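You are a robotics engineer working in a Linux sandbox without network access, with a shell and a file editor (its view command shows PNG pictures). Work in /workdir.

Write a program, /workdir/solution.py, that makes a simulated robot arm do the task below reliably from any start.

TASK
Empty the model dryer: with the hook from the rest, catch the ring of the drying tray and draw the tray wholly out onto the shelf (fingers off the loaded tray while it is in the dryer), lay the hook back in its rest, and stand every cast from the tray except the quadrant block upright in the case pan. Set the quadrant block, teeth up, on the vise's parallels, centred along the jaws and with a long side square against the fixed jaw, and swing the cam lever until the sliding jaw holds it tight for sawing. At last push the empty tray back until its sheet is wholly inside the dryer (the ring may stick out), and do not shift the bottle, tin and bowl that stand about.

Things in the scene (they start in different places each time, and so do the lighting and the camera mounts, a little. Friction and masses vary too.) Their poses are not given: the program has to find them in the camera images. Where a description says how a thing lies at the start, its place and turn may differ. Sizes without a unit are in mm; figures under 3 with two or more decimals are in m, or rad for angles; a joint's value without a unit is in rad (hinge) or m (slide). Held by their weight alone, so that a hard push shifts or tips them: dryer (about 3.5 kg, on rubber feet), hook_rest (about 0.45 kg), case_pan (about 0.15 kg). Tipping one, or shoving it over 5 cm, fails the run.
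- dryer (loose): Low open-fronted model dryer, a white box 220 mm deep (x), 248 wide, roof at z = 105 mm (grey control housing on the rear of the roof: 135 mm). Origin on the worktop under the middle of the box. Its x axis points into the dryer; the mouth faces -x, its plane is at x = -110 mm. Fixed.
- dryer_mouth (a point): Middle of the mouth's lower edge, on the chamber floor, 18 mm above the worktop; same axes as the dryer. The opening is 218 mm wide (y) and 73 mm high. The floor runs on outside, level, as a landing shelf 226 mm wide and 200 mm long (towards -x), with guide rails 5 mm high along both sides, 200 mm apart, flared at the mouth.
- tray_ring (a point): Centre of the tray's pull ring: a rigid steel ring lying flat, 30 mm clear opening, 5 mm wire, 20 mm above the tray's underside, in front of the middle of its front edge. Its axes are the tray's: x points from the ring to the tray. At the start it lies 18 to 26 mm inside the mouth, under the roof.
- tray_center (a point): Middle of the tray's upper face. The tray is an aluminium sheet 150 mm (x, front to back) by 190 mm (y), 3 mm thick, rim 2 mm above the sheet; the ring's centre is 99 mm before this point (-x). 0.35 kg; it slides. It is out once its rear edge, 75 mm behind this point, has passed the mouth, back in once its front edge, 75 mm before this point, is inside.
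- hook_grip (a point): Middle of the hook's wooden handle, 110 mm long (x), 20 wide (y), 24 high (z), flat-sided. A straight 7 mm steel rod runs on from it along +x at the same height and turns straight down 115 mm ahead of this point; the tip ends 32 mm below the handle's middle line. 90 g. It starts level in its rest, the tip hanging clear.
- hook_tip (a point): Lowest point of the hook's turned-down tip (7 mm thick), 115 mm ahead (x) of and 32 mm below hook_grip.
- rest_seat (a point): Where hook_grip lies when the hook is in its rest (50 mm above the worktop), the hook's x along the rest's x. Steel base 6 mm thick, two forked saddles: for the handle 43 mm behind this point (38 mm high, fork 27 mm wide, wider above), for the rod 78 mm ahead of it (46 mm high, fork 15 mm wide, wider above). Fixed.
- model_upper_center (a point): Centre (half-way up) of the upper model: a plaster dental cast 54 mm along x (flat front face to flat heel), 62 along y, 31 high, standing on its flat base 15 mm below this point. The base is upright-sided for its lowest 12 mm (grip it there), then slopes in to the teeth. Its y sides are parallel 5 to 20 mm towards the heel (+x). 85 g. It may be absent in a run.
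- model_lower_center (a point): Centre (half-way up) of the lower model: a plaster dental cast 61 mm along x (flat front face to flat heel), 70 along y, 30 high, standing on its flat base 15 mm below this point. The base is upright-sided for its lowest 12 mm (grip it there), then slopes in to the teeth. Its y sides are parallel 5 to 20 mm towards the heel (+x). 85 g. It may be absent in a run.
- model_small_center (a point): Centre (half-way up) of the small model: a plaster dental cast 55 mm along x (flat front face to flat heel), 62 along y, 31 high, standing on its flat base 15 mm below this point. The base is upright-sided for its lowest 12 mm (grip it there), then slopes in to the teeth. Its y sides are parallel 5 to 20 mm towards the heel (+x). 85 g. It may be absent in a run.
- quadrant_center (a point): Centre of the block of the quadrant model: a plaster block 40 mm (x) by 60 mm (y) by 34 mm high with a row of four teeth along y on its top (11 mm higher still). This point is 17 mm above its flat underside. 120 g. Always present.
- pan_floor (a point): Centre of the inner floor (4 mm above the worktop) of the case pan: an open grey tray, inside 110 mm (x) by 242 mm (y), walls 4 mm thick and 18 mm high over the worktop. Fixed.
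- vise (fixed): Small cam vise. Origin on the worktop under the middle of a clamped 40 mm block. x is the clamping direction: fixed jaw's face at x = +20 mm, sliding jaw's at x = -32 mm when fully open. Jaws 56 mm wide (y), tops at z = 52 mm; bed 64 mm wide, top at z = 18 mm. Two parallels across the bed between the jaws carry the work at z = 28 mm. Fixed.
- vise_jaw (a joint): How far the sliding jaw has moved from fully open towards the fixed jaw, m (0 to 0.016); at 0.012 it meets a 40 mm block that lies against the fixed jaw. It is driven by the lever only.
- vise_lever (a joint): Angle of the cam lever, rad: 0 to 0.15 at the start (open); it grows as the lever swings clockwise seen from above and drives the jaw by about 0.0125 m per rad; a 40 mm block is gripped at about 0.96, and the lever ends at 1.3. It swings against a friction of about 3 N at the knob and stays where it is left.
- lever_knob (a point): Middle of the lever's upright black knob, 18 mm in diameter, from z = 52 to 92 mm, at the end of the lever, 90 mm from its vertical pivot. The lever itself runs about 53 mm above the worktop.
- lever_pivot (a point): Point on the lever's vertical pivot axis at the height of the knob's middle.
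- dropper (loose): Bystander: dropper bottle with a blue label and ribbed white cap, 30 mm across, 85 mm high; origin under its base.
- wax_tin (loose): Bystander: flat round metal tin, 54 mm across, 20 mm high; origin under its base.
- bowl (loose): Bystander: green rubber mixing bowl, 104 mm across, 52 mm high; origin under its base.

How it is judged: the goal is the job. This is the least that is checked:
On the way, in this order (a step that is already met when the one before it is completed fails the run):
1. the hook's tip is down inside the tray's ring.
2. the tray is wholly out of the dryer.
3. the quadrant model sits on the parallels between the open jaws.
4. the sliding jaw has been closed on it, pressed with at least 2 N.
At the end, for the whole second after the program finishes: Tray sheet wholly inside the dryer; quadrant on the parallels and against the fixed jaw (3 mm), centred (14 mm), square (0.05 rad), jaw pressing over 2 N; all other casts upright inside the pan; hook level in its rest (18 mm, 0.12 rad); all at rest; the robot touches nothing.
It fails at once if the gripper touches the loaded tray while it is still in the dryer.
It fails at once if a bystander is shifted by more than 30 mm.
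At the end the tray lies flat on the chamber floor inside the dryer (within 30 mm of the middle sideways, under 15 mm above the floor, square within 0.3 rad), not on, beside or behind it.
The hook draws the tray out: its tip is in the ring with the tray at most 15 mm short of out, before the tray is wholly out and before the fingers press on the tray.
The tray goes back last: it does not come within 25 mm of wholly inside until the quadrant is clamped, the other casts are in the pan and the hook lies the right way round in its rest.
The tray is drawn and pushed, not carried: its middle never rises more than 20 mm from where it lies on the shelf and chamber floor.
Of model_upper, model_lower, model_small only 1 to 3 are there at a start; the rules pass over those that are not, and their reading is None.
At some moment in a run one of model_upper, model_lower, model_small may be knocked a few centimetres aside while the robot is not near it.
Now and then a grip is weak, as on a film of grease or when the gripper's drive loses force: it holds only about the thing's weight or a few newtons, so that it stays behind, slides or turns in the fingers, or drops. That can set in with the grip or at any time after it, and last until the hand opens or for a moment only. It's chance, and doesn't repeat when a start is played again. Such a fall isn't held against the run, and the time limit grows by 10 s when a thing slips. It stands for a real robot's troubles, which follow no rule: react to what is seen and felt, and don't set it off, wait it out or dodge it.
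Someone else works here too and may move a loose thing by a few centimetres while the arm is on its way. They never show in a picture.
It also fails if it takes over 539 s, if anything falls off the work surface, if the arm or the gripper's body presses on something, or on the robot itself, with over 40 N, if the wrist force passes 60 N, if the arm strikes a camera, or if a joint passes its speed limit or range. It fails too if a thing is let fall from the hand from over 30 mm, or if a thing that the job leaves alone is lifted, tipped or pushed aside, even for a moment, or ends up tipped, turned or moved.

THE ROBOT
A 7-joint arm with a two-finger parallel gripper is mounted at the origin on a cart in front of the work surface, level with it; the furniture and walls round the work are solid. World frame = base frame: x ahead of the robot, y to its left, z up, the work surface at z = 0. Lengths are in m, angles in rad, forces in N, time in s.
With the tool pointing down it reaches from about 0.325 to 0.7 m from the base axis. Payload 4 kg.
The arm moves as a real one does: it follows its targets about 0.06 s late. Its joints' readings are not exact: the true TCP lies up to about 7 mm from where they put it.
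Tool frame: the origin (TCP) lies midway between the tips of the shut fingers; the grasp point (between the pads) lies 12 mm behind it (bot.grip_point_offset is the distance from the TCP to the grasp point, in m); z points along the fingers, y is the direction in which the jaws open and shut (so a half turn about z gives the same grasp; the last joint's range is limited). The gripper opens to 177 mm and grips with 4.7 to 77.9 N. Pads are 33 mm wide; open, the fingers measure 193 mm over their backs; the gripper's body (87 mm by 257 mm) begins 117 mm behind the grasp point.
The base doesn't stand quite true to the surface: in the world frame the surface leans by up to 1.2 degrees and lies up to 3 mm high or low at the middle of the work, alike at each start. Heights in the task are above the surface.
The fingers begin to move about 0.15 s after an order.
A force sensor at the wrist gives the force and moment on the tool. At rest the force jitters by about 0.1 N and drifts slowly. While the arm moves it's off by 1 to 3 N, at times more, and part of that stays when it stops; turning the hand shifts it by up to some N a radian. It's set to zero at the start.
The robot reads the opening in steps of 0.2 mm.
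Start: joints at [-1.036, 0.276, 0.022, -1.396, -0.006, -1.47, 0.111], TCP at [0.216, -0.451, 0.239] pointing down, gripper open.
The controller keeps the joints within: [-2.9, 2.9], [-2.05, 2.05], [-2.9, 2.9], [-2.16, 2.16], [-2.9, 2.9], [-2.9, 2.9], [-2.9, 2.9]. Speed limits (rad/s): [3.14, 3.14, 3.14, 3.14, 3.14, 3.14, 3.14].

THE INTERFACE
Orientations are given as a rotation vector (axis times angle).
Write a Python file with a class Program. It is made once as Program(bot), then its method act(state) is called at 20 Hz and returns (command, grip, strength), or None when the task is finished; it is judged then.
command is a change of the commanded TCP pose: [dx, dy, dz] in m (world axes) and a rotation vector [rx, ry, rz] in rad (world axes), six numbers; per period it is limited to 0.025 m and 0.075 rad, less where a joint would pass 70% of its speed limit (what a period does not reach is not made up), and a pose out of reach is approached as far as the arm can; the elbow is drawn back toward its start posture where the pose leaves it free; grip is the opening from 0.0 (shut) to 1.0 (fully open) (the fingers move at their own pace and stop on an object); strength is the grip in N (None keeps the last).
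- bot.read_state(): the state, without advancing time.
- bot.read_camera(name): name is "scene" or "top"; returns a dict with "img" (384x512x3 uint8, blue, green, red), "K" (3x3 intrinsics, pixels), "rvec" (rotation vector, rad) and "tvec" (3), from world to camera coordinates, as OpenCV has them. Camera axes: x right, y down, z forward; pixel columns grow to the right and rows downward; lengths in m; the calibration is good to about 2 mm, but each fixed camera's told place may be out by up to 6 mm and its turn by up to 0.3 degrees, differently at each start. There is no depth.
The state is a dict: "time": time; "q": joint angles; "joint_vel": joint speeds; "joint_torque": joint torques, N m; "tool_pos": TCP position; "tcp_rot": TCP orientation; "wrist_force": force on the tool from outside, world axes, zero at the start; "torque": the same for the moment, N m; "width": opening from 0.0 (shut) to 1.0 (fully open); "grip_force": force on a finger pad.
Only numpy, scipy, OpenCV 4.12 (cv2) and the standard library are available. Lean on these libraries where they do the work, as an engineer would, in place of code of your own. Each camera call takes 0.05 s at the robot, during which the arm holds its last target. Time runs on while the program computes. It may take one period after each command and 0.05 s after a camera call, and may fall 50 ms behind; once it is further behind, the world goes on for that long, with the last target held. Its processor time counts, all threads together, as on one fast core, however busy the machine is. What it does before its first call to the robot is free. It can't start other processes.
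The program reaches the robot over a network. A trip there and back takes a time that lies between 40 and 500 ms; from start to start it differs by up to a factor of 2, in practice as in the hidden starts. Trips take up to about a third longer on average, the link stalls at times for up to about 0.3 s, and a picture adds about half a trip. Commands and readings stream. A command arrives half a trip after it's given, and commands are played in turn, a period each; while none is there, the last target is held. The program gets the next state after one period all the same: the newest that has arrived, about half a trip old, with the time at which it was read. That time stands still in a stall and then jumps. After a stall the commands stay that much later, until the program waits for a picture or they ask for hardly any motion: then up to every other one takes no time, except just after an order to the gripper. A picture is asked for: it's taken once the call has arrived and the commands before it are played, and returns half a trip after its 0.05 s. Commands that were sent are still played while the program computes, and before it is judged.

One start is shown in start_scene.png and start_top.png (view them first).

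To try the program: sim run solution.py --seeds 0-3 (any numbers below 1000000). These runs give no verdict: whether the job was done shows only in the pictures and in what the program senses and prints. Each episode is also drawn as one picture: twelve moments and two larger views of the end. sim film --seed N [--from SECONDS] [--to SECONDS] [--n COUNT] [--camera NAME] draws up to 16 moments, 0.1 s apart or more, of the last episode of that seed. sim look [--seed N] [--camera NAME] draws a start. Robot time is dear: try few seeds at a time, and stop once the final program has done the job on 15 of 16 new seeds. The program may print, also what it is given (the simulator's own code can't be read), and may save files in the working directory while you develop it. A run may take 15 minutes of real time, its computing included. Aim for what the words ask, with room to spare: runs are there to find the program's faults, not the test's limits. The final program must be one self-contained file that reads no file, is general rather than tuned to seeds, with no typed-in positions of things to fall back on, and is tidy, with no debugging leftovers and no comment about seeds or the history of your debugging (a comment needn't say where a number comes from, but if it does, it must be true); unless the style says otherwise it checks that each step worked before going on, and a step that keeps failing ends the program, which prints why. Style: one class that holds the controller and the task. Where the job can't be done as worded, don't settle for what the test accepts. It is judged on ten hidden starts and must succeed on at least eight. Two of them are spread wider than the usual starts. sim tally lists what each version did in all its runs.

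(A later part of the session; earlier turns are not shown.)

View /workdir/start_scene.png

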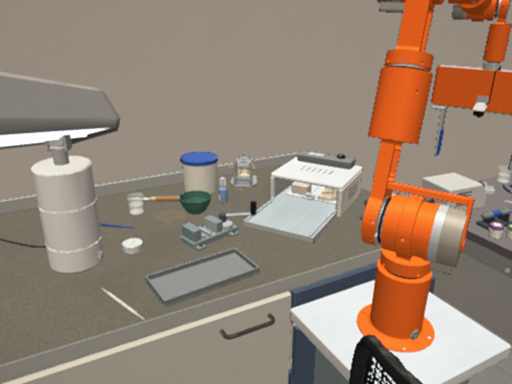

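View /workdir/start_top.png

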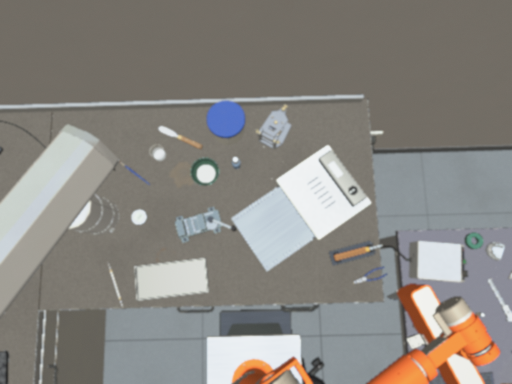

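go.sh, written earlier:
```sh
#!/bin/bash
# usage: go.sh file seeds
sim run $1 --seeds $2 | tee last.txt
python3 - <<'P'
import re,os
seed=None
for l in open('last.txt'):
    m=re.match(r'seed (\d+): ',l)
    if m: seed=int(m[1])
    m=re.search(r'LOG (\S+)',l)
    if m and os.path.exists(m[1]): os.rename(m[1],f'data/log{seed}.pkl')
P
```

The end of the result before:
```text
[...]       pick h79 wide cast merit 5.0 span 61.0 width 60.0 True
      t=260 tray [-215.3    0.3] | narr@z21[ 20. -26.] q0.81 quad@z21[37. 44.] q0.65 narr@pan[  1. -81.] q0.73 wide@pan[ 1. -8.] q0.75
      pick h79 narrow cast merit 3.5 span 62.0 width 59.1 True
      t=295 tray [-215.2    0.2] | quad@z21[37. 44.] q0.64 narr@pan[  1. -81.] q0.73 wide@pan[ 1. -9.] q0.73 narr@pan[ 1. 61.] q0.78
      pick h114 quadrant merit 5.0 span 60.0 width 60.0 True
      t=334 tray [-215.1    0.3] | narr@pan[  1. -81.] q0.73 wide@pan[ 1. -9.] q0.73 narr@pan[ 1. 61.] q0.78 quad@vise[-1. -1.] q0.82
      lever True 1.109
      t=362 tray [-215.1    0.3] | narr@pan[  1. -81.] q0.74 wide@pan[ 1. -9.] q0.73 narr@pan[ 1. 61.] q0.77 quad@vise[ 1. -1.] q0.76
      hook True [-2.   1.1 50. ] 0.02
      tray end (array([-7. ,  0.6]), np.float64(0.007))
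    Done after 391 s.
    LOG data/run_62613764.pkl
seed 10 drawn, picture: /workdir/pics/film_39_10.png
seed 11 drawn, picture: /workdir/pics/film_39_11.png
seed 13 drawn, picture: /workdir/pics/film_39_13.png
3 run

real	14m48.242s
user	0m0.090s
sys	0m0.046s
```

```bash
cd /workdir && cat p2.py
```

```bash
cd /workdir && cat last.txt | tail -150; sim tally; ls pics | tail -30; cat go.sh dev.py inj.py
```

```text

# ---------------------------------------------------------------- the program

OPENING = 177                   # of the fully open hand
PAD, FINGER = 16.5, 10          # half a pad's width; a finger's thickness near its tip
CARRY = 115                     # things are carried this high, above the dryer's roof and the lever's knob
PARK = np.array([0.20, -0.42, 0.20, -1.12, 0.0])     # the hand is out of both cameras' way here
HOOK_IN_HAND = np.array([-20.0, 11.5, 0.0])          # x, z and pitch of the hook when held near its balance point
TIP_OVER_RING, TIP_IN_RING = 48, 27                  # heights of the hook's tip
TIP_WHEN_OUT = MOUTH - 75 - RING_TO_CENTRE - 11.5    # its x in the dryer's frame as the tray's rear edge leaves the mouth


class Program:
    """The job is a generator that yields one motion command per period."""

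    def __init__(self, bot):
        self.bot = bot
        self.state = bot.read_state()
        self.forces = deque(maxlen=4)
        self.bench, self.bench_origin = Rotation.identity(), np.zeros(3)
        self.camera_fix = {"top": np.zeros(5), "scene": np.zeros(5)}    # poses of the told frames in the felt one
        self.target = self._tcp()
        self.opening, self.strength = OPENING, 10.0
        self.contact = None                             # world position of the latest touch
        self.top = self.scene = self.bare_bench = None  # views from the parked arm: the latest two, and the first
        self.dryer = self.vise = self.pan = self.rest = self.hook = self.tray = None
        self.lever = 0.0
        self.in_hand = HOOK_IN_HAND
        self.rest_error = None                          # how much further along its x the rest is than it seems
        self.pieces, self.cast_count = [], 1
        self.blocked_grasps, self.wall_tries = [], 0
        self.steps = self._job()

    def act(self, state):
        self.state = state
        self.forces.append(self.bench.inv().apply(state["wrist_force"]))
        try:
            command = next(self.steps)
        except StopIteration:
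            print(f"Done after {state['time']:.0f} s.")
            return None
        except RuntimeError as error:
            print(f"Stopped after {state['time']:.0f} s: {error}.")
            return None
        return command, self.opening / OPENING, self.strength

    def _job(self):
        yield from self._wake()
        yield from self._calibrate()
        yield from self._draw_tray()
        yield from self._return_hook()
        yield from self._unload_tray()
        yield from self._push_tray_in()

    def _note(self, text):
        print(f"{self.state['time']:.0f} s: {text}")

    # ------------------------------------------------------------ sensing

    def _to_bench(self, point):
        return self.bench.inv().apply(point - self.bench_origin)

    def _orientation(self, pose):
        """World orientation of the tool, which points down from a pose."""
        return self.bench * Rotation.from_matrix(axes(pose) * [1, -1, -1])

    def _tcp(self):
        ahead = (self.bench.inv() * Rotation.from_rotvec(self.state["tcp_rot"])).apply([1, 0, 0])
        position = self._to_bench(self.state["tool_pos"])
        return np.r_[position, bearing(position) + wrap(bearing(ahead) - bearing(position)), -np.arcsin(ahead[2])]

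    def _width(self):
        return self.state["width"] * OPENING

    def _is_laden(self):
        return self.opening == 0 and self.strength > 20 and self._width() > 15

    def _view(self, name, picture=None):
        picture = picture or self.bot.read_camera(name)
        rot, fix = Rotation.from_rotvec(picture["rvec"]), self.camera_fix[name]
        eye = fix[:3] + axes(fix) @ self._to_bench(-rot.inv().apply(picture["tvec"]))
        R = (rot * self.bench).as_matrix() @ axes(fix).T
        return SimpleNamespace(img=picture["img"].astype(np.float32), K=picture["K"], R=R, t=-R @ eye, eye=eye,
                               blur={"top": 0.9, "scene": 0.7}[name], picture=picture)

    # ------------------------------------------------------------ motion

    def _command(self, pose):
        turn = self._orientation(pose) * self._orientation(self.target).inv()
        command = np.r_[self.bench.apply(pose[:3] - self.target[:3]), turn.as_rotvec()]
        self.target = np.array(pose)
        return command

    def _wait(self, seconds):
        for _ in range(round(seconds / PERIOD)):
            yield np.zeros(6)

    def _adopt_pose(self):
        """Take the pose in which the arm has come to rest for the commanded one, and level the hand's y axis."""
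        self.target = self._tcp()
        roll = self._orientation(self.target) * Rotation.from_rotvec(self.state["tcp_rot"]).inv()
        yield np.r_[0.0, 0.0, 0.0, roll.as_rotvec()]

    def _wake(self):
        """The arm takes up the controller's own target only with the first motion."""
        yield from self._glide(offset(self.target, z=1))
        yield from self._wait(2.0)
        yield from self._adopt_pose()

    def _glide(self, pose, speed=0.2, arc=False):
        """Move smoothly to a pose, in a line or in an arc round the base, without waiting for the arm."""
        start, end = self.target.copy(), np.array(pose)
        length = np.linalg.norm(end[:3] - start[:3]) * (1.15 if arc else 1)
        duration = max(length / speed, np.abs(end[3:] - start[3:]).max() / 0.85, np.sqrt(3 * length), 0.2)
        if arc:
            for p in (start, end):
                p[:2] = np.hypot(p[0], p[1]), bearing(p)
        for u in np.linspace(0, 1, int(duration / PERIOD) + 2)[1:]:
            p = start + (end - start) * u * u * (3 - 2 * u)
            if arc:
                p[:2] = p[0] * np.cos(p[1]), p[0] * np.sin(p[1])
            yield self._command(p)

    def _settle(self):
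        """Wait until the arm is at its target; make up for motion that the controller has dropped."""
        for _ in range(3):
            for tick in range(70):
                miss = self._tcp() - self.target
                slack = 1 if tick < 40 else 2.5
                if tick > 2 and np.linalg.norm(miss[:3]) < slack * MM and np.abs(miss[3:]).max() < 0.01 * slack:
                    yield from self._wait(0.25)
                    return
                yield np.zeros(6)
            if np.linalg.norm(self.forces[-1]) > 8:
                raise RuntimeError("the hand is blocked")
            goal = self.target
            yield from self._adopt_pose()
            yield from self._glide(goal)
        raise RuntimeError("a pose is out of reach")

    def _move(self, pose, speed=0.2):
        yield from self._glide(pose, speed)
        yield from self._settle()

    def _rise(self, height=CARRY):
        if self.target[2] < (height - 1) * MM:
            yield from self._glide(at_height(self.target, height), 0.12)

    def _travel(self, pose, height=CARRY, speed=0.27):
        """Rise to `height`, swing over to a pose and go down to it."""
        yield from self._rise(height)
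        yield from self._glide(at_height(pose, max(height, pose[2] / MM)), speed, arc=True)
        if pose[2] < (height - 0.1) * MM:
            yield from self._glide(pose)
        yield from self._settle()

    def _creep(self, *poses, limit=3.0, lead=5.0):
        """Feel along a path until the force against the motion passes `limit` N. Gives whether it did.

        Losing a held thing ends the motion. The target never leads the measured pose by more than `lead` mm, which
        bounds the force of the yielding arm however late the readings are."""
        corners = np.array([self.target, *poses])
        marks = np.r_[0, np.cumsum(np.linalg.norm(np.diff(corners[:, :3], axis=0), axis=1) / MM + 1e-6)]
        way = np.linspace(0, marks[-1], int(marks[-1] / 0.1) + 2)
        path = np.column_stack([np.interp(way, marks, column) for column in corners.T])
        heading = np.gradient(path[:, :3], way, axis=0) / MM
        bias, sent, waited = np.mean(self.forces, 0), 0.0, 0
        laden = self._is_laden()
        while waited < 50 and self._is_laden() == laden:
            here = np.linalg.norm(path[:, :3] - self._tcp()[:3], axis=1).argmin()
            if (bias - self.forces[-1]) @ heading[here] > limit:
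                self.contact = self.state["tool_pos"].copy()
                relief = path[max(here - 5, 0)]
                for pose in np.linspace(self.target, relief, 2 + int(np.abs(relief - self.target)[3:].max() / 0.04))[1:]:
                    yield self._command(pose)
                return True
            if sent >= way[-1] and way[here] > way[-1] - 0.7:
                break
            advance = np.clip(min(way[here] + lead, way[-1]) - sent, 0, lead * PERIOD / 0.6)
            sent, waited = sent + advance + 1e-9, waited + 1 if advance < 0.01 else 0
            yield self._command(path[min(np.searchsorted(way, sent), len(way) - 1)])
        return False

    def _lower(self, pose, beyond):
        """Lower a held thing to a pose and, more gently, up to `beyond` mm further. Gives whether it came to stand."""
        above, below = (at_height(pose, pose[2] / MM + z) for z in (2, -beyond))
        if self.target[2] > above[2] + MM and (yield from self._creep(above, limit=2.5, lead=4.5)):
            return True
        return self._is_laden() and (yield from self._creep(below, limit=2.5, lead=2.2))

    def _touch(self, x=0.0, y=0.0, z=0.0):
        """Feel along (x, y, z) in the hand's frame and back off. Gives the world point of contact, or None."""
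        touched = yield from self._creep(offset(self.target, x, y, z), lead=4.0 if z else 6.0)
        yield from self._glide(offset(self.target, *(-5 * np.sign([x, y, z]))))
        return self.contact if touched else None

    def _fingers(self, opening, strength):
        """Open or close the fingers and wait until they have arrived or press on something."""
        closing, widths = opening < self._width(), []
        self.opening, self.strength = opening, strength
        for _ in range(50):
            yield np.zeros(6)
            widths.append(self._width())
            pressing = closing and self.state["grip_force"] > 1 and np.ptp(widths[-4:]) < 0.3
            if len(widths) > 4 and (pressing or abs(widths[-1] - opening) < 1.5):
                break

    def _grip(self, strength):
        """Close gently on a thing, then firmly. If the pads do not feel the force, open and grip afresh."""
        opening = self.opening
        for _ in range(3):
            yield from self._fingers(0, 8)
            self.strength = strength
            for _ in range(25):
                yield np.zeros(6)
                if self._grip_is_firm() or self._width() < 5:
                    return
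            self._note("the grip is weak; gripping afresh")
            yield from self._fingers(opening, 10)
        yield from self._fingers(0, strength)

    def _grip_is_firm(self):
        return self.state["grip_force"] > 0.6 * self.strength

    def _enter_vise(self, pose, height=CARRY, speed=0.27):
        """Come to a pose over the vise's jaws low and from the lever's side, which keeps the hand under the lamp."""
        gate = pose + np.r_[axes(self.vise)[:, 0] * -50 * MM, 0, 0]
        yield from self._rise(height)
        yield from self._glide(at_height(gate, max(height, pose[2] / MM)), speed, arc=True)
        yield from self._glide(gate, 0.1)
        yield from self._move(pose, 0.1)

    def _leave_vise(self):
        yield from self._glide(at_height(self.target, 72), 0.1)
        yield from self._glide(self.target + np.r_[axes(self.vise)[:, 0] * -50 * MM, 0, 0])

    # ------------------------------------------------------------ finding things

    def _find(self, name, view, faces, z, near=None, context=(), least=0.55):
        """Pose of a thing on the worktop. The earlier pose is kept if the thing has not moved."""
        found = locate(view, faces, z, near, context=context)
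        if near is not None and agree(found.pose, near, 4, 0.025) and found.quality > 0.3:
            return near
        if near is not None and found.quality < least:
            found = max(found, locate(view, faces, z, context=context), key=lambda f: f.quality)
        if found.quality < (least if near is None else 0.35):
            raise RuntimeError(f"the {name} cannot be found")
        if near is not None:
            self._note(f"the {name} has moved by {gap(found.pose, near):.0f} mm")
        return found.pose

    def _fit_vise(self, view):
        found = best_fit([view], lambda p: vise_model(flat(p), p[3]),
                         [[*self.vise[[0, 1, 3]], angle] for angle in (0.0, 0.15)], [1.5 * MM, 1.5 * MM, 0.02, 0.02])
        self.vise, self.lever = flat(found.p), found.p[3]

    def _look(self):
        """Park the arm, take both pictures and find the dryer again."""
        if not np.allclose(self.target, PARK):
            yield from self._travel(PARK)
        self.top, self.scene = self._view("top"), self._view("scene")
        self.dryer = self._find("dryer", self.top, DRYER, 60, self.dryer)

    def _find_tray(self, view, places):
        """Pose of the tray, whose centre is sought at these places along the dryer's x; None if no holes show."""
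        dryer = placed(DRYER, self.dryer)
        floor = placed(box(-310, 100, -100, 100, SHELF, SHELF + 0.1, "shelf"), self.dryer)

        def model(p):
            return placed(TRAY, offset(self.dryer, p[0], p[1], SHELF, p[2]))

        def cost(x):
            return np.log1p((misfit_of(view, floor + model([x, 0, 0]), dryer).misfit ** 2).mean(1) / 36).sum()

        found = fit([view], model, [min(places, key=cost), 0, 0], [1.5, 1.5, 0.015], dryer, 2)
        sheet, hole = (found.colours.get((paint, "top"), np.zeros(3)).mean() for paint in ("tray", "hole"))
        return offset(self.dryer, *found.p[:2], SHELF, found.p[2]) if hole < 0.85 * sheet else None

    def _find_drawn_tray(self, view):
        """The top camera sees enough of the tray once about half of it is out."""
        tray = self._find_tray(view, np.arange(-255, -75, 7.0))
        self.tray = tray if tray is not None and local(self.dryer, tray)[0] < -85 else None

    def _tray_is_out(self):
        return self.tray is not None and local(self.dryer, self.tray)[0] + 75 < MOUTH - 6

    def _ground(self, point):
        """Height of what a thing at this point stands on."""
        grounds = ((self.dryer, -310, 110, 113, SHELF), (self.pan, -55, 55, 121, PAN_FLOOR),
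                   (self.tray, -75, 75, 95, SHEET), (self.vise, -32, 20, 32, PARALLELS))
        return max([z for pose, *bounds, z in grounds if pose is not None and inside(pose, point, *bounds)], default=0)

    def _unmoved(self, faces):
        """Whether things still look to the scene camera as they did when the arm was parked."""
        view, paints = self._view("scene"), {}
        win = window(view, faces, 2)
        hand = placed(hand_model(self._width()) + box(-42, 42, -42, 42, -18, 50, "load"), self.target)
        area = (soften(view, draw(view, faces, win, paints)[0] > 0) > 0.3)
< truncated lines 299-701 >
...iss when they go down beside a piece."""
        lever = lever_frame(self.vise, self.lever)
        points = [rim(other) for other in self.pieces if other is not piece]
        points += [[offset(offset(lever, LEVER_LENGTH, yaw=a), 14)[:3] for a in np.arange(0, 6.2, 0.4)]]
        points += [[offset(lever, x, y)[:3] for x in range(0, 90, 6) for y in (-8, 8)]]
        points += [[offset(self.tray, x, y)[:3] for x in range(-119, -72, 9) for y in range(-20, 21, 4)]]     # the ring
        points += [[offset(self.dryer, MOUTH - 7, y)[:3] for y in range(-124, 125, 4)]]
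        points += [[offset(self.vise, x, y)[:3] for x in (-55, -32, 20, 45) for y in range(-28, 29, 4)]]
        if piece.pose[2] < 10 * MM:
            points += [[offset(self.pan, x, y)[:3] for x in (-57, 57) for y in range(-124, 125, 4)]]
            points += [[offset(self.pan, x, y)[:3] for x in range(-56, 57, 4) for y in (-123, 123)]]
        return np.vstack(points)

    def _plan_grasp(self, piece):
        """The roomiest grasp: across a cast from front to heel or from side to side, across the quadrant's ends."""
        length, width = SHAPES[piece.shape].size
        if piece.shape == "quadrant":
            ways = [(offset(piece.pose, z=12), width, 0)]
        else:
            ways = [(offset(piece.pose, 0, y, 3.2, np.pi / 2), length, 0.2 * abs(y)) for y in (0, -3, 3, -6, 6)]
            ways += [(offset(piece.pose, x, 0, 3.2), width, 1.5) for x in (7, 2, 12)]
        obstacles, grasps = self._obstacles(piece), []
        for hand, span, drawback in ways:
            x, y, _ = local(hand, obstacles).T
            lane = y[(np.abs(x) < PAD + 2.5) & (np.abs(y) > span / 2 - 8)]
            room = [(min(side * lane[side * lane > 0], default=99) - span / 2 - FINGER) / 2 for side in (-1, 1)]
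            low, high = np.where(np.less(room, -1), 5, np.clip(room, 1.5, 7))
            shift = axes(hand)[:, 1] * (high - low) / 2 * MM
            hand = facing(hand, bearing(hand) - 0.5)
            drawback += 2 * sum(agree(hand, tried, 2.5, 0.15) for tried in self.blocked_grasps)
            grasps.append(SimpleNamespace(piece=piece, hand=hand, span=span, shift=shift, opening=span + low + high,
                                          merit=min(*room, 5) - drawback))
        return max(grasps, key=lambda g: g.merit)

    def _carry_height(self, grasp, goal):
        """The least height of the hand at which a piece clears everything on its way to `goal`."""
        if not self._on_tray(grasp.piece):
            return CARRY
        things = [(offset(lever_frame(self.vise, self.lever), LEVER_LENGTH), 9, 92), (offset(self.vise, -25), 65, 58)]
        things += [(p.pose, 37, p.pose[2] / MM + (45 if p.shape == "quadrant" else 31))
                   for p in self.pieces if p is not grasp.piece]
        way = np.linspace(grasp.hand, goal, 30)
        tops = [top for at, radius, top in things if gap(way, at).min() < radius + 70]
        return max(tops + [42]) + 10 + (grasp.hand[2] - grasp.piece.pose[2]) / MM

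    def _pick(self, grasp, height):
        """Grasp a piece and lift it to `height`. Gives whether it is in the hand."""
        entry = grasp.hand + np.r_[grasp.shift, 0, 0]
        self.opening, self.strength = grasp.opening, 10.0
        yield from self._travel(at_height(entry, CARRY))
        if not self._unmoved(piece_model(grasp.piece)):
            self._note(f"the {grasp.piece.shape} has moved")
            return False
        yield from self._move(at_height(entry, entry[2] / MM + 32), 0.12)
        blocked = yield from self._creep(entry)
        if blocked and self.target[2] > entry[2] + (4 if self._on_tray(grasp.piece) else 17) * MM:
            self._note(f"the fingers met something beside the {grasp.piece.shape}")
            self.blocked_grasps.append(grasp.hand)
            return False
        if blocked:
            grasp.hand[2] = self.target[2] + 1.5 * MM
            yield from self._glide(offset(self.target, z=5))
            yield from self._move(np.r_[entry[:2], grasp.hand[2:]])
        self.opening = grasp.span + 3
        yield from self._glide(grasp.hand)
        yield from self._grip(30)
        grasp.width = self._width()
        if abs(grasp.width - grasp.span) < 9:
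            yield from self._rise(height)
            yield from self._settle()
            if self._is_laden():
                return True
        self._note(f"the {grasp.piece.shape} is not in the hand")
        yield from self._fingers(max(grasp.opening, self._width() + 4), 10)
        return False

    def _set_down(self, grasp, hand):
        """Lower the held piece to a hand pose, or until it stands, and let go."""
        if self._grip_is_firm() and abs(self._width() - grasp.width) < 1.5:
            yield from self._move(at_height(hand, hand[2] / MM + 26), 0.12)
        if self._is_laden():
            yield from self._lower(hand, 5)
        if self._is_laden():
            yield from self._fingers(grasp.width + 10, 10)
            yield from self._glide(offset(self.target, z=35), 0.05)
        else:
            self._note(f"the {grasp.piece.shape} has dropped")

    def _pan_slot(self, grasp):
        """The first free place along the pan for a grasped cast, as a hand pose, or None."""
        half, taken = max(np.abs(local(grasp.hand, rim(grasp.piece))[:, 0]).max(), 34), []
        for other in self.pieces:
            if other is not grasp.piece and inside(self.pan, other.pose, -85, 85, 150):
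                y = local(self.pan, rim(other))[:, 1]
                taken.append((y.min(), y.max()))
        end = -np.sign(np.cos(self.pan[3]))
        for room in (8, 5, 2.5):
            for y in end * np.arange(121 - room - half, room + half - 121, -1.0):
                if all(y + half + room < low or y - half - room > high for low, high in taken):
                    slot = offset(self.pan, 0, y, PAN_FLOOR + 3.2, np.pi / 2)
                    return facing(slot, np.clip(grasp.hand[3], bearing(slot) - 0.8, bearing(slot) + 0.8))
        return None

    def _move_cast(self, grasp):
        self.wall_tries += inside(self.pan, grasp.piece.pose, -55, 55, 121)
        slot = self._pan_slot(grasp)
        if slot is None:
            self._note("no room in the pan; packing it anew")
            for piece in sorted(filter(self._in_pan, self.pieces), key=lambda p: p.pose[1]):
                grasp = self._plan_grasp(piece)
                slot = self._pan_slot(grasp)
                if slot is not None and gap(slot, grasp.hand) > 7:
                    break
            else:
                raise RuntimeError("there is no room in the pan")
        height = self._carry_height(grasp, slot)
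        if not (yield from self._pick(grasp, height)):
            return
        yield from self._travel(at_height(slot, height), height, 0.18)
        watched = [f for f in placed(PAN, self.pan) if f[2][0] == "pan wall"]
        watched += sum((piece_model(p) for p in self.pieces if p is not grasp.piece and self._in_pan(p)), [])
        if self._is_laden() and not self._unmoved(watched):
            self._note("something has moved at the pan; putting the cast back")
            slot = grasp.hand
            yield from self._travel(at_height(slot, height), height, 0.18)
        yield from self._set_down(grasp, slot)

    def _move_quadrant(self, grasp):
        """Lower the block between the jaws, slide it to the fixed jaw and stand it on the parallels."""
        place = offset(self.vise, -5.5 + 6 * self.lever, 0, PARALLELS + 12)
        place = facing(place, np.clip(grasp.hand[3], bearing(place) - 0.9, bearing(place) + 0.9))
        towards_jaw = np.r_[axes(self.vise)[:, 0] * MM, 0, 0]
        height = self._carry_height(grasp, place - 50 * towards_jaw)
        if not (yield from self._pick(grasp, height)):
            return
        yield from self._enter_vise(offset(place, z=38), height, 0.18)
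        for nudge in (0, -3, 3, -6, 6):
            if self._is_laden():
                yield from self._move(offset(place, z=33) + nudge * towards_jaw)
                blocked = yield from self._creep(offset(place, z=2.5) + nudge * towards_jaw, limit=2.5, lead=4.5)
            if not self._is_laden():
                self._note("the quadrant has slipped from the fingers")
                break
            if not blocked or self.target[2] < place[2] + 17 * MM:
                yield from self._move(offset(self.target, z=2.5 * blocked))
                if (yield from self._creep(self.target + 13 * towards_jaw, limit=2, lead=4)):
                    yield from self._glide(self.target - 0.5 * towards_jaw)
                    yield from self._wait(0.8)
                if self._is_laden():
                    yield from self._creep(offset(self.target, z=-8), limit=2.5, lead=2.2)
                if self._is_laden():
                    yield from self._fingers(grasp.span + 12, 10)
                break
        else:
            self._note("the quadrant does not go between the jaws; putting it back")
            yield from self._leave_vise()
            yield from self._travel(at_height(grasp.hand, CARRY), speed=0.18)
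            yield from self._set_down(grasp, grasp.hand)
            return
        yield from self._leave_vise()

    def _swing_lever(self, goal):
        """Push the knob round with the shut fingers' back, to `goal` or until it resists. Gives whether it did."""
        sense = np.sign(goal - self.lever)
        lag = sense * 18 / LEVER_LENGTH       # the fingers' middle runs this far behind the knob's

        def hand(angle):
            return offset(lever_frame(self.vise, angle), LEVER_LENGTH, 18 * sense, 63)

        start = self.lever - lag / 2
        turn = facing(hand(start), bearing(self.vise) + 0.5 * sense)[3] - hand(start)[3]
        path = [hand(angle) + [0, 0, 0, turn, 0] for angle in np.linspace(start, goal, 25)]
        self.opening, self.strength = 0, 10.0
        yield from self._travel(at_height(path[0], 96))
        yield from self._creep(path[0])
        yield from self._settle()
        resisted = yield from self._creep(*path[1:], limit=12, lead=11)
        self.lever = wrap(self.vise[3] + LEVER_OPEN + turn - self._tcp()[3])
        yield from self._wait(0.6)
        yield from self._move(offset(self.target, y=10 * sense * np.cos(turn)), 0.03)
        return resisted

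    def _next_grasp(self, pieces):
        """Strays come first and the quadrant last, unless another piece has far more room round it."""
        return max(map(self._plan_grasp, pieces),
                   key=lambda g: g.merit + 20 * (not self._on_tray(g.piece)) - 2 * (g.piece.shape == "quadrant"))

    def _unload_tray(self):
        """Look, put right one thing that is not yet as it should be, and look again."""
        clamped, reseat, bad_looks, bad_clamps = False, False, 0, 0
        for _ in range(14):
            self._find_pieces()
            quadrant, casts = self._quadrant(), [p for p in self.pieces if p.shape != "quadrant"]
            self.cast_count = max(self.cast_count, len(casts))
            if quadrant is None or len(casts) < self.cast_count:
                bad_looks += 1
                if bad_looks > 2:
                    raise RuntimeError("a plaster piece is missing or no longer upright")
                yield from self._look()
                continue
            todo = [p for p in casts if not self._in_pan(p)] + [quadrant] * (reseat or not self._in_vise(quadrant))
            if self.lever > 0.3 and not (clamped and self._in_vise(quadrant)):
                bad_clamps += 1
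                if bad_clamps > 2:
                    raise RuntimeError("the vise does not clamp the quadrant, which may be lying on its side")
                self._note("the quadrant is not clamped; opening the vise to set it afresh")
                yield from self._swing_lever(0.05)
                clamped, reseat = False, True
            elif todo:
                grasp = self._next_grasp(todo)
                reseat = reseat and grasp.piece is not quadrant
                yield from (self._move_quadrant if grasp.piece is quadrant else self._move_cast)(grasp)
            elif not clamped:
                clamped = (yield from self._swing_lever(1.25)) and self.lever > 0.88
            elif self._find_hook():
                return
            else:
                yield from self._return_hook()
            yield from self._look()
        raise RuntimeError("the pieces do not get to their places")

    # ------------------------------------------------------------ the empty tray

    def _push_tray_in(self):
        blocked = False
        for _ in range(5):
            x, y, _ = local(self.dryer, offset(self.tray, -RING_TO_CENTRE))
            start, end = (facing(offset(self.dryer, along - 28.5, across, SHELF + 9, np.pi / 2), bearing(self.dryer) + 0.7)
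                          for along, across in ((x - 7, y), (MOUTH + 2, y / 2)))
            knob = offset(lever_frame(self.vise, self.lever), LEVER_LENGTH)
            crowded = gap(knob, start) < 34 or any(inside(start, point, -20, 20, 12) for p in self.pieces for point in rim(p))
            if (blocked or crowded) and x < MOUTH - 100:
                yield from self._pinch_ring_and_push(x, y)
                blocked = False
            else:
                blocked = not (yield from self._push_ring(start, end))
            yield from self._look()
            self._find_drawn_tray(self.top)
            if self.tray is None:
                self.tray = self._find_tray(self.scene, np.arange(-130, 30, 7.0))
            if self.tray is None:
                raise RuntimeError("the tray cannot be seen")
            if local(self.dryer, self.tray)[0] - 75 > MOUTH + 10:
                return
        raise RuntimeError("the tray does not go back in")

    def _push_ring(self, start, end):
        """Push the ring with the shut fingers' back. Gives whether they got down in front of it."""
        self.opening, self.strength = 0, 10.0
        yield from self._travel(at_height(start, CARRY))
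        if not self._unmoved(placed(TRAY, self.tray)):
            return False
        yield from self._move(at_height(start, 52))
        if (yield from self._creep(start)):
            return False
        yield from self._settle()
        yield from self._creep(end, limit=10, lead=14)
        yield from self._glide(self.target - np.r_[axes(self.dryer)[:, 0] * 15 * MM, 0, 0], 0.05)
        return True

    def _pinch_ring_and_push(self, x, y):
        """Start the tray on its way by the ring's sides, where there is no room in front of the ring."""
        self.opening, self.strength = 54, 10.0
        yield from self._travel(offset(self.dryer, x - 5, y, 52))
        if not (yield from self._creep(at_height(self.target, SHELF + 13))):
            yield from self._fingers(0, 10)
            yield from self._creep(offset(self.target, 60), limit=8, lead=10)
            yield from self._fingers(54, 10)
```

```text
seed 10: ran (445.77 s, 32.39 s of it while the program computed)
  peaks (forces smoothed over 0.04 s; joint_speed as a share of its limit): {'wrist_N': 25.35, 'joint_speed': 0.39}; upsets: ['model_lower knocked at 17.9 s']
  printed:
      fix [ 0.0038 -0.0014  0.      0.0069  0.    ] bench [ 0.0184 -0.0036  0.    ] vise resid [-0.2 -0.5  0. ]
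      hook True [ 0.9 -0.  50. ] 0.0
      inhand [-17.33   9.5   -0.02]
      t=70 plan (28, 0.2, 0)
      inhand [-16.96  10.92  -0.  ]  inhand [-18.56  11.81   0.01]  inhand [-19.82  12.26  -0.01]  inhand [-19.08  11.44  -0.02]  inhand [-18.39  12.05   0.01]  inhand [-17.24   9.82  -0.02]  hook True [-1.8  0.1 50. ] 0.0
      t=114 tray [-212.5   -0. ] | wide@z21[36. 63.] q0.74 narr@z21[-38.  49.] q0.83 quad@z21[ 37. -45.] q0.77 narr@z21[-40. -43.] q0.77
    128 s: the grip is weak; gripping afresh
      pick h105 wide cast merit 5.0 span 61.0 width 59.7 True
    
      INJECT 133.0 _move_cast/_travel/_glide 80
      WEAK at 133.6 _unload_tray/_move_cast/_travel/_settle/_wait 0.0
    134 s: something has moved at the pan; putting the cast back
    137 s: the wide cast has dropped
      t=140 tray [-212.5    1.3] | narr@z21[-38.  48.] q0.82 quad@z21[ 37. -45.] q0.78 narr@z21[-40. -44.] q0.77 wide@z4[-188.   -4.] q0.70
      pick h115 wide cast merit -3.3 span 61.0 width 58.7 True
    158 s: something has moved at the pan; putting the cast back
      t=172 tray [-212.5    1.3] | narr@z21[-37.  48.] q0.83 quad@z21[ 37. -45.] q0.77 narr@z21[-40. -44.] q0.77 wide@z4[-189.   -2.] q0.69
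      pick h115 wide cast merit -3.9 span 61.0 width 59.1 True
    190 s: something has moved at the pan; putting the cast back
    205 s: the case pan has moved by 4 mm
      t=205 tray [-212.5    1.3] | narr@z21[-37.  49.] q0.82 quad@z21[ 37. -45.] q0.78 narr@z21[-40. -44.] q0.77 wide@z4[-188.    1.] q0.71
      pick h115 wide cast merit -3.2 span 61.0 width 64.4 True
    224 s: something has moved at the pan; putting the cast back
      t=238 tray [-212.5    1.3] | narr@z21[-37.  49.] q0.82 quad@z21[ 37. -45.] q0.78 narr@z21[-40. -44.] q0.78 wide@z4[-189.    1.] q0.69
      pick h115 wide cast merit -3.1 span 61.0 width 64.6 True
    256 s: something has moved at the pan; putting the cast back
    270 s: the case pan has moved by 6 mm
      t=270 tray [-212.5    1.3] | narr@z21[-37.  48.] q0.83 quad@z21[ 37. -45.] q0.78 narr@z21[-40. -44.] q0.78 wide@pan[-25.  88.] q0.68
      pick h105 narrow cast merit 5.0 span 54.5 width 53.8 True
      t=301 tray [-212.5    1.3] | quad@z21[ 37. -45.] q0.78 narr@z21[-40. -44.] q0.77 wide@pan[-25.  88.] q0.68 narr@pan[-2. 13.] q0.77
      pick h105 narrow cast merit 5.0 span 54.5 width 52.9 True
      t=333 tray [-212.5    1.4] | quad@z21[ 37. -45.] q0.78 wide@pan[-25.  89.] q0.67 narr@pan[-2. 13.] q0.77 narr@pan[ -2. -56.] q0.80
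      pick h114 quadrant merit 5.0 span 60.0 width 59.8 True
      t=370 tray [-212.5    1.4] | wide@pan[-25.  88.] q0.69 narr@pan[-2. 13.] q0.77 narr@pan[ -1. -56.] q0.82 quad@vise[-1. -2.] q0.77
      lever True 1.083
      t=396 tray [-212.5    1.5] | wide@pan[-26.  88.] q0.59 narr@pan[-2. 13.] q0.76 narr@pan[ -2. -56.] q0.82 quad@vise[ 0. -2.] q0.72
      hook True [-1.6  0.1 50. ] 0.0
      tray end (array([-10.7,   0.9]), np.float64(0.008))
    Done after 441 s.
    LOG data/run_63044970.pkl
seed 11: ran (115.78 s, 7.07 s of it while the program computed)
  peaks (forces smoothed over 0.04 s; joint_speed as a share of its limit): {'wrist_N': 22.25, 'joint_speed': 0.34}; upsets: ['model_lower knocked at 32.2 s']
  printed:
      fix [0.0114 0.0023 0.     0.0052 0.    ] bench [ 0.0171 -0.0042  0.    ] vise resid [-0.8  0.1  0. ]
      hook True [-1.   0.5 50. ] -0.0
      inhand [-19.34  10.25  -0.02]
      t=67 plan (28, 0, 0)
      inhand [-18.39  11.97   0.01]  inhand [-18.48  12.06   0.01]  inhand [-19.03  12.09  -0.  ]  inhand [-21.64  12.08  -0.  ]
      INJECT 88.8 _pull 21.5
      WEAK at 89.3 _draw_tray/_pull/_creep 0.0
      inhand [-18.21   5.47   0.12]91 s: the hook slips; laying it down to grip it afresh
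      hook False [-215.1  138.2   24.3] 0.16
      hook False [-215.1  138.2   24.3] 0.16
    Stopped after 114 s: the hook lies on its side, and this hand cannot turn it over.
    LOG data/run_64344375.pkl
seed 13: ran (395.79 s, 25.2 s of it while the program computed)
  peaks (forces smoothed over 0.04 s; joint_speed as a share of its limit): {'wrist_N': 33.21, 'joint_speed': 0.36}; upsets: ['case_pan was moved 32 mm at 38.5 s', 'model_upper knocked at 53.3 s']
  printed:
      fix [-0.0058 -0.0021  0.      0.0067  0.    ] bench [ 0.0181 -0.0038  0.    ] vise resid [ 0.4 -0.9  0. ]
      hook True [ 0.3  0.1 50. ] -0.0
      inhand [-17.5   10.91  -0.01]
      t=75 plan (28, 0, 0)
      inhand [-14.68  11.38   0.02]  inhand [-16.12  12.1    0.01]
      INJECT 94.0 _pull None
      inhand [-17.2   11.98  -0.01]96 s: the hook slips; laying it down to grip it afresh
      hook False [-277.7  145.2   24.3] 0.23
      hook False [-277.7  145.2   24.3] 0.23
      WEAK at 117.5 _draw_tray/_fetch_hook/_grasp_hook/_lift_hook/_travel/_rise/_glide 18.6
      inhand [-19.97  12.69  -0.05]
      t=121 plan (28, 0, 0)
      inhand [-19.19  12.64  -0.03]  inhand [-19.78  13.72  -0.05]132 s: the hook slips; laying it down to grip it afresh
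      hook False [-279.4  152.2   24.3] 0.17
      hook False [-279.4  152.2   24.3] 0.17
      inhand [-19.92  12.68  -0.07]160 s: the hook has shifted in the fingers
    
      t=160 plan (28, 0, 0)
      inhand [-19.45  12.71  -0.07]  inhand [-19.88  13.95  -0.07]  inhand [-20.37  13.04  -0.07]  inhand [-21.25  13.18  -0.05]  inhand [-19.81  11.9   -0.07]
      INJECT 188.6 _return_hook/_travel/_glide 30
      WEAK at 189.3 _return_hook/_travel/_glide 0.0
      hook True [-1.9  1.1 50. ] 0.02
      t=195 tray [-214.9    0.3] | narr@z21[-41. -44.] q0.63 wide@z21[-35.  49.] q0.84 narr@z21[ 20. -26.] q0.79 quad@z21[37. 44.] q0.65
      pick h65 narrow cast merit 5.0 span 54.5 width 53.8 True
      t=226 tray [-215.     0.3] | wide@z21[-35.  49.] q0.83 narr@z21[ 20. -26.] q0.81 quad@z21[37. 44.] q0.65 narr@pan[  1. -81.] q0.75
      pick h79 wide cast merit 5.0 span 61.0 width 60.0 True
      t=260 tray [-215.3    0.3] | narr@z21[ 20. -26.] q0.81 quad@z21[37. 44.] q0.65 narr@pan[  1. -81.] q0.73 wide@pan[ 1. -8.] q0.75
      pick h79 narrow cast merit 3.5 span 62.0 width 59.1 True
      t=295 tray [-215.2    0.2] | quad@z21[37. 44.] q0.64 narr@pan[  1. -81.] q0.73 wide@pan[ 1. -9.] q0.73 narr@pan[ 1. 61.] q0.78
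      pick h114 quadrant merit 5.0 span 60.0 width 60.0 True
      t=334 tray [-215.1    0.3] | narr@pan[  1. -81.] q0.73 wide@pan[ 1. -9.] q0.73 narr@pan[ 1. 61.] q0.78 quad@vise[-1. -1.] q0.82
      lever True 1.109
      t=362 tray [-215.1    0.3] | narr@pan[  1. -81.] q0.74 wide@pan[ 1. -9.] q0.73 narr@pan[ 1. 61.] q0.77 quad@vise[ 1. -1.] q0.76
      hook True [-2.   1.1 50. ] 0.02
      tray end (array([-7. ,  0.6]), np.float64(0.007))
    Done after 391 s.
    LOG data/run_62613764.pkl
seed 10 drawn, picture: /workdir/pics/film_39_10.png
seed 11 drawn, picture: /workdir/pics/film_39_11.png
seed 13 drawn, picture: /workdir/pics/film_39_13.png
3 run
version 1, grab.py: 2 runs, on seeds 0-1; peak wrist force 1 N, highest fall 0 mm, largest shift of a thing to be left alone 0 mm
version 2, grab.py: 16 runs, on seeds 0-15; peak wrist force 1 N, highest fall 0 mm, largest shift of a thing to be left alone 0 mm
version 3, e1.py: 1 runs, on seeds 6; peak wrist force 15 N, highest fall 0 mm, largest shift of a thing to be left alone 0 mm
version 4, e2.py: 2 runs, on seeds 0-1; peak wrist force 7 N, highest fall 0 mm, largest shift of a thing to be left alone 0 mm
version 5, e2.py: 2 runs, on seeds 0-1; peak wrist force 22 N, highest fall 0 mm, largest shift of a thing to be left alone 0 mm
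version 6, run_dev.py: 1 runs, on seeds 0; peak wrist force 37 N, highest fall 0 mm, largest shift of a thing to be left alone 0 mm
version 7, run_dev.py: 4 runs, on seeds 2-5; peak wrist force 25 N, highest fall 0 mm, largest shift of a thing to be left alone 0 mm
version 8, run_dev.py: 4 runs, on seeds 6-9; peak wrist force 27 N, highest fall 0 mm, largest shift of a thing to be left alone 0 mm
version 9, run_inj.py: 4 runs, on seeds 10-13; peak wrist force 25 N, highest fall 83 mm, largest shift of a thing to be left alone 0 mm
version 10, run_inj.py: 3 runs, on seeds 10-11,13; peak wrist force 33 N, highest fall 71 mm, largest shift of a thing to be left alone 0 mm
The program as it stands hasn't run.
d.png
film_19_6.png
film_21_0.png
film_21_1.png
film_23_0.png
film_23_1.png
film_24_0.png
film_28_2.png
film_28_3.png
film_28_4.png
film_28_5.png
film_32_6.png
film_32_7.png
film_32_8.png
film_32_9.png
film_36_10.png
film_36_11.png
film_36_12.png
film_36_13.png
film_39_10.png
film_39_11.png
film_39_13.png
h.png
look_1.png
p.png
part_0_0.png
part_1_11.png
part_2_11.png
r.png
v.png
#!/bin/bash
# usage: go.sh file seeds
sim run $1 --seeds $2 | tee last.txt
python3 - <<'P'
import re,os
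seed=None
for l in open('last.txt'):
    m=re.match(r'seed (\d+): ',l)
    if m: seed=int(m[1])
    m=re.search(r'LOG (\S+)',l)
    if m and os.path.exists(m[1]): os.rename(m[1],f'data/log{seed}.pkl')
P

import pickle as _pk, traceback as _tb
np.set_printoptions(precision=4, suppress=True, linewidth=170)
_Base = Program
class Program(_Base):
    tag = ''
    def __init__(s, bot):
        s._log, s._pics, s._name = [], [], None
        super().__init__(bot)
    def _where(s):
        g, n = s.steps, []
        while g is not None and hasattr(g, 'gi_code'):
            n.append(g.gi_code.co_name); g = g.gi_yieldfrom
        return '/'.join(n[1:])
    def _view(s, name, picture=None):
        v = super()._view(name, picture)
        if picture is None:
            if s._name is None: s._name = 'data/run_%08.0f.pkl' % (abs(v.picture['tvec'][1]) * 1e8)
            s._pics.append(dict(tag=s.tag or '/'.join(f.name for f in _tb.extract_stack()[:-1] if f.name[0]=='_'), name=name, time=s.state['time'], tcp=s._tcp(), width=s._width(), view={**vars(v), 'img': None},
                mem={k: np.copy(x) for k, x in vars(s).items() if isinstance(x, (np.ndarray, float))}))
        return v
    def _find_pieces(s):
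        super()._find_pieces()
        print('  t=%.0f tray' % s.state['time'], local(s.dryer, s.tray)[:2].round(1), '|', ' '.join(f"{p.shape[:4]}@{'pan' if s._in_pan(p) else 'vise' if s._in_vise(p) else 'z%.0f'%(p.pose[2]*1e3)}{local(s.pan if s._in_pan(p) else s.vise if s._in_vise(p) else s.tray, p.pose)[:2].round(0)} q{p.quality:.2f}" for p in s.pieces))
    def _see_hook_in_hand(s, ch):
        r = super()._see_hook_in_hand(ch); print('  inhand', r.round(2), end=''); return r
    def _plan_pull(s):
        r = super()._plan_pull(); print('\n  t=%.0f plan' % s.state['time'], r); return r
    def _swing_lever(s, g):
        r = yield from super()._swing_lever(g); print('  lever', r, round(s.lever, 3)); return r
    def _pick(s, g, h):
        r = yield from super()._pick(g, h); print('  pick h%.0f' % h, g.piece.shape, 'merit %.1f span %.1f width %.1f' % (g.merit, g.span, s._width()), r); return r
    def _find_tray(s, v, pl):
        r = super()._find_tray(v, pl)
        if v is s.scene: print('  tray end', None if r is None else (local(s.dryer, r)[:2].round(1), round(r[3] - s.dryer[3], 3)))
        return r
    def _find_hook(s):
        r = super()._find_hook(); print('  hook', r, local(s.rest, s.hook).round(1), round(s.hook[3] - s.rest[3], 2)); return r
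    def _apply_touches(s, t):
        yield from super()._apply_touches(t); print('  fix', s.camera_fix['top'].round(4), 'bench', s.bench.as_rotvec().round(4), 'vise resid', local(s.vise, locate(s._view('top', s.top.picture), vise_model(np.zeros(5), s.lever), 30, s.vise).pose).round(1))
    def act(s, st):
        try: r = super().act(st) if st['time'] < 525 else None
        except Exception: print(_tb.format_exc()); r = None
        weak = s.opening == 0 and s.strength >= 30 and s._width() > 10 and st['grip_force'] < .5 * s.strength and any(l['grip_force'] > .9 * s.strength for l in s._log[-3:])
        if weak and s._log[-1]['grip_force'] > .5 * s.strength: print('  WEAK at %.1f' % st['time'], s._where(), round(st['grip_force'], 1))
        s._log.append(dict(st, cmd=s.target.copy(), tcp=s._tcp(), where=s._where(), g=s.opening))
        if r is None or (st['time'] > 20 and len(s._log) % 600 == 0 and False):
            _pk.dump((s._log, s._pics), open(s._name, 'wb'))
            if r is None: print('LOG', s._name)
        return r

_Dev = Program
PLANS = {'63044970': [('_move_cast/_travel/_glide', lambda s: s._tcp()[1] > 0.07, 80)],
         '64344375': [('_pull', lambda s: local(s.dryer, s._tip())[0] < -270, 21.5), ('_move_quadrant/_enter_vise', lambda s: True, 80)],
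         '62613764': [('_pull', lambda s: local(s.dryer, s._tip())[0] < -170, None), ('_return_hook/_travel/_glide', lambda s: s._tcp()[1] < -0.15, 30)]}
class Program(_Dev):
    plan, active = None, None
    def _grip_is_firm(s): return super()._grip_is_firm() and s.active != 'fake'
    def _push_ring(s, a, b):
        if s._name[9:17] == '63044970' and not hasattr(s, 'once'):
            s.once = 1; return False
        return (yield from super()._push_ring(a, b))
    def act(s, st):
        r = super().act(st)
        if r is None or s._name is None: return r
        if s.plan is None: s.plan = list(PLANS[s._name[9:17]])
        if s.active is not None and s.opening > 0: s.active = None
        if s.plan and s.active is None and s.opening == 0 and s.plan[0][0] in s._where() and s.plan[0][1](s):
            w = s.plan.pop(0); s.active = w[2] or 'fake'; s.t0 = st['time']; print('\n  INJECT %.1f' % st['time'], w[0], w[2])
        if s.active not in (None, 'fake') and st['time'] < s.t0 + (0.35 if s.active > 25 else 2.5): r = (r[0], (s.active if s.active < 40 else 65) / 177, r[2])
        return r
```

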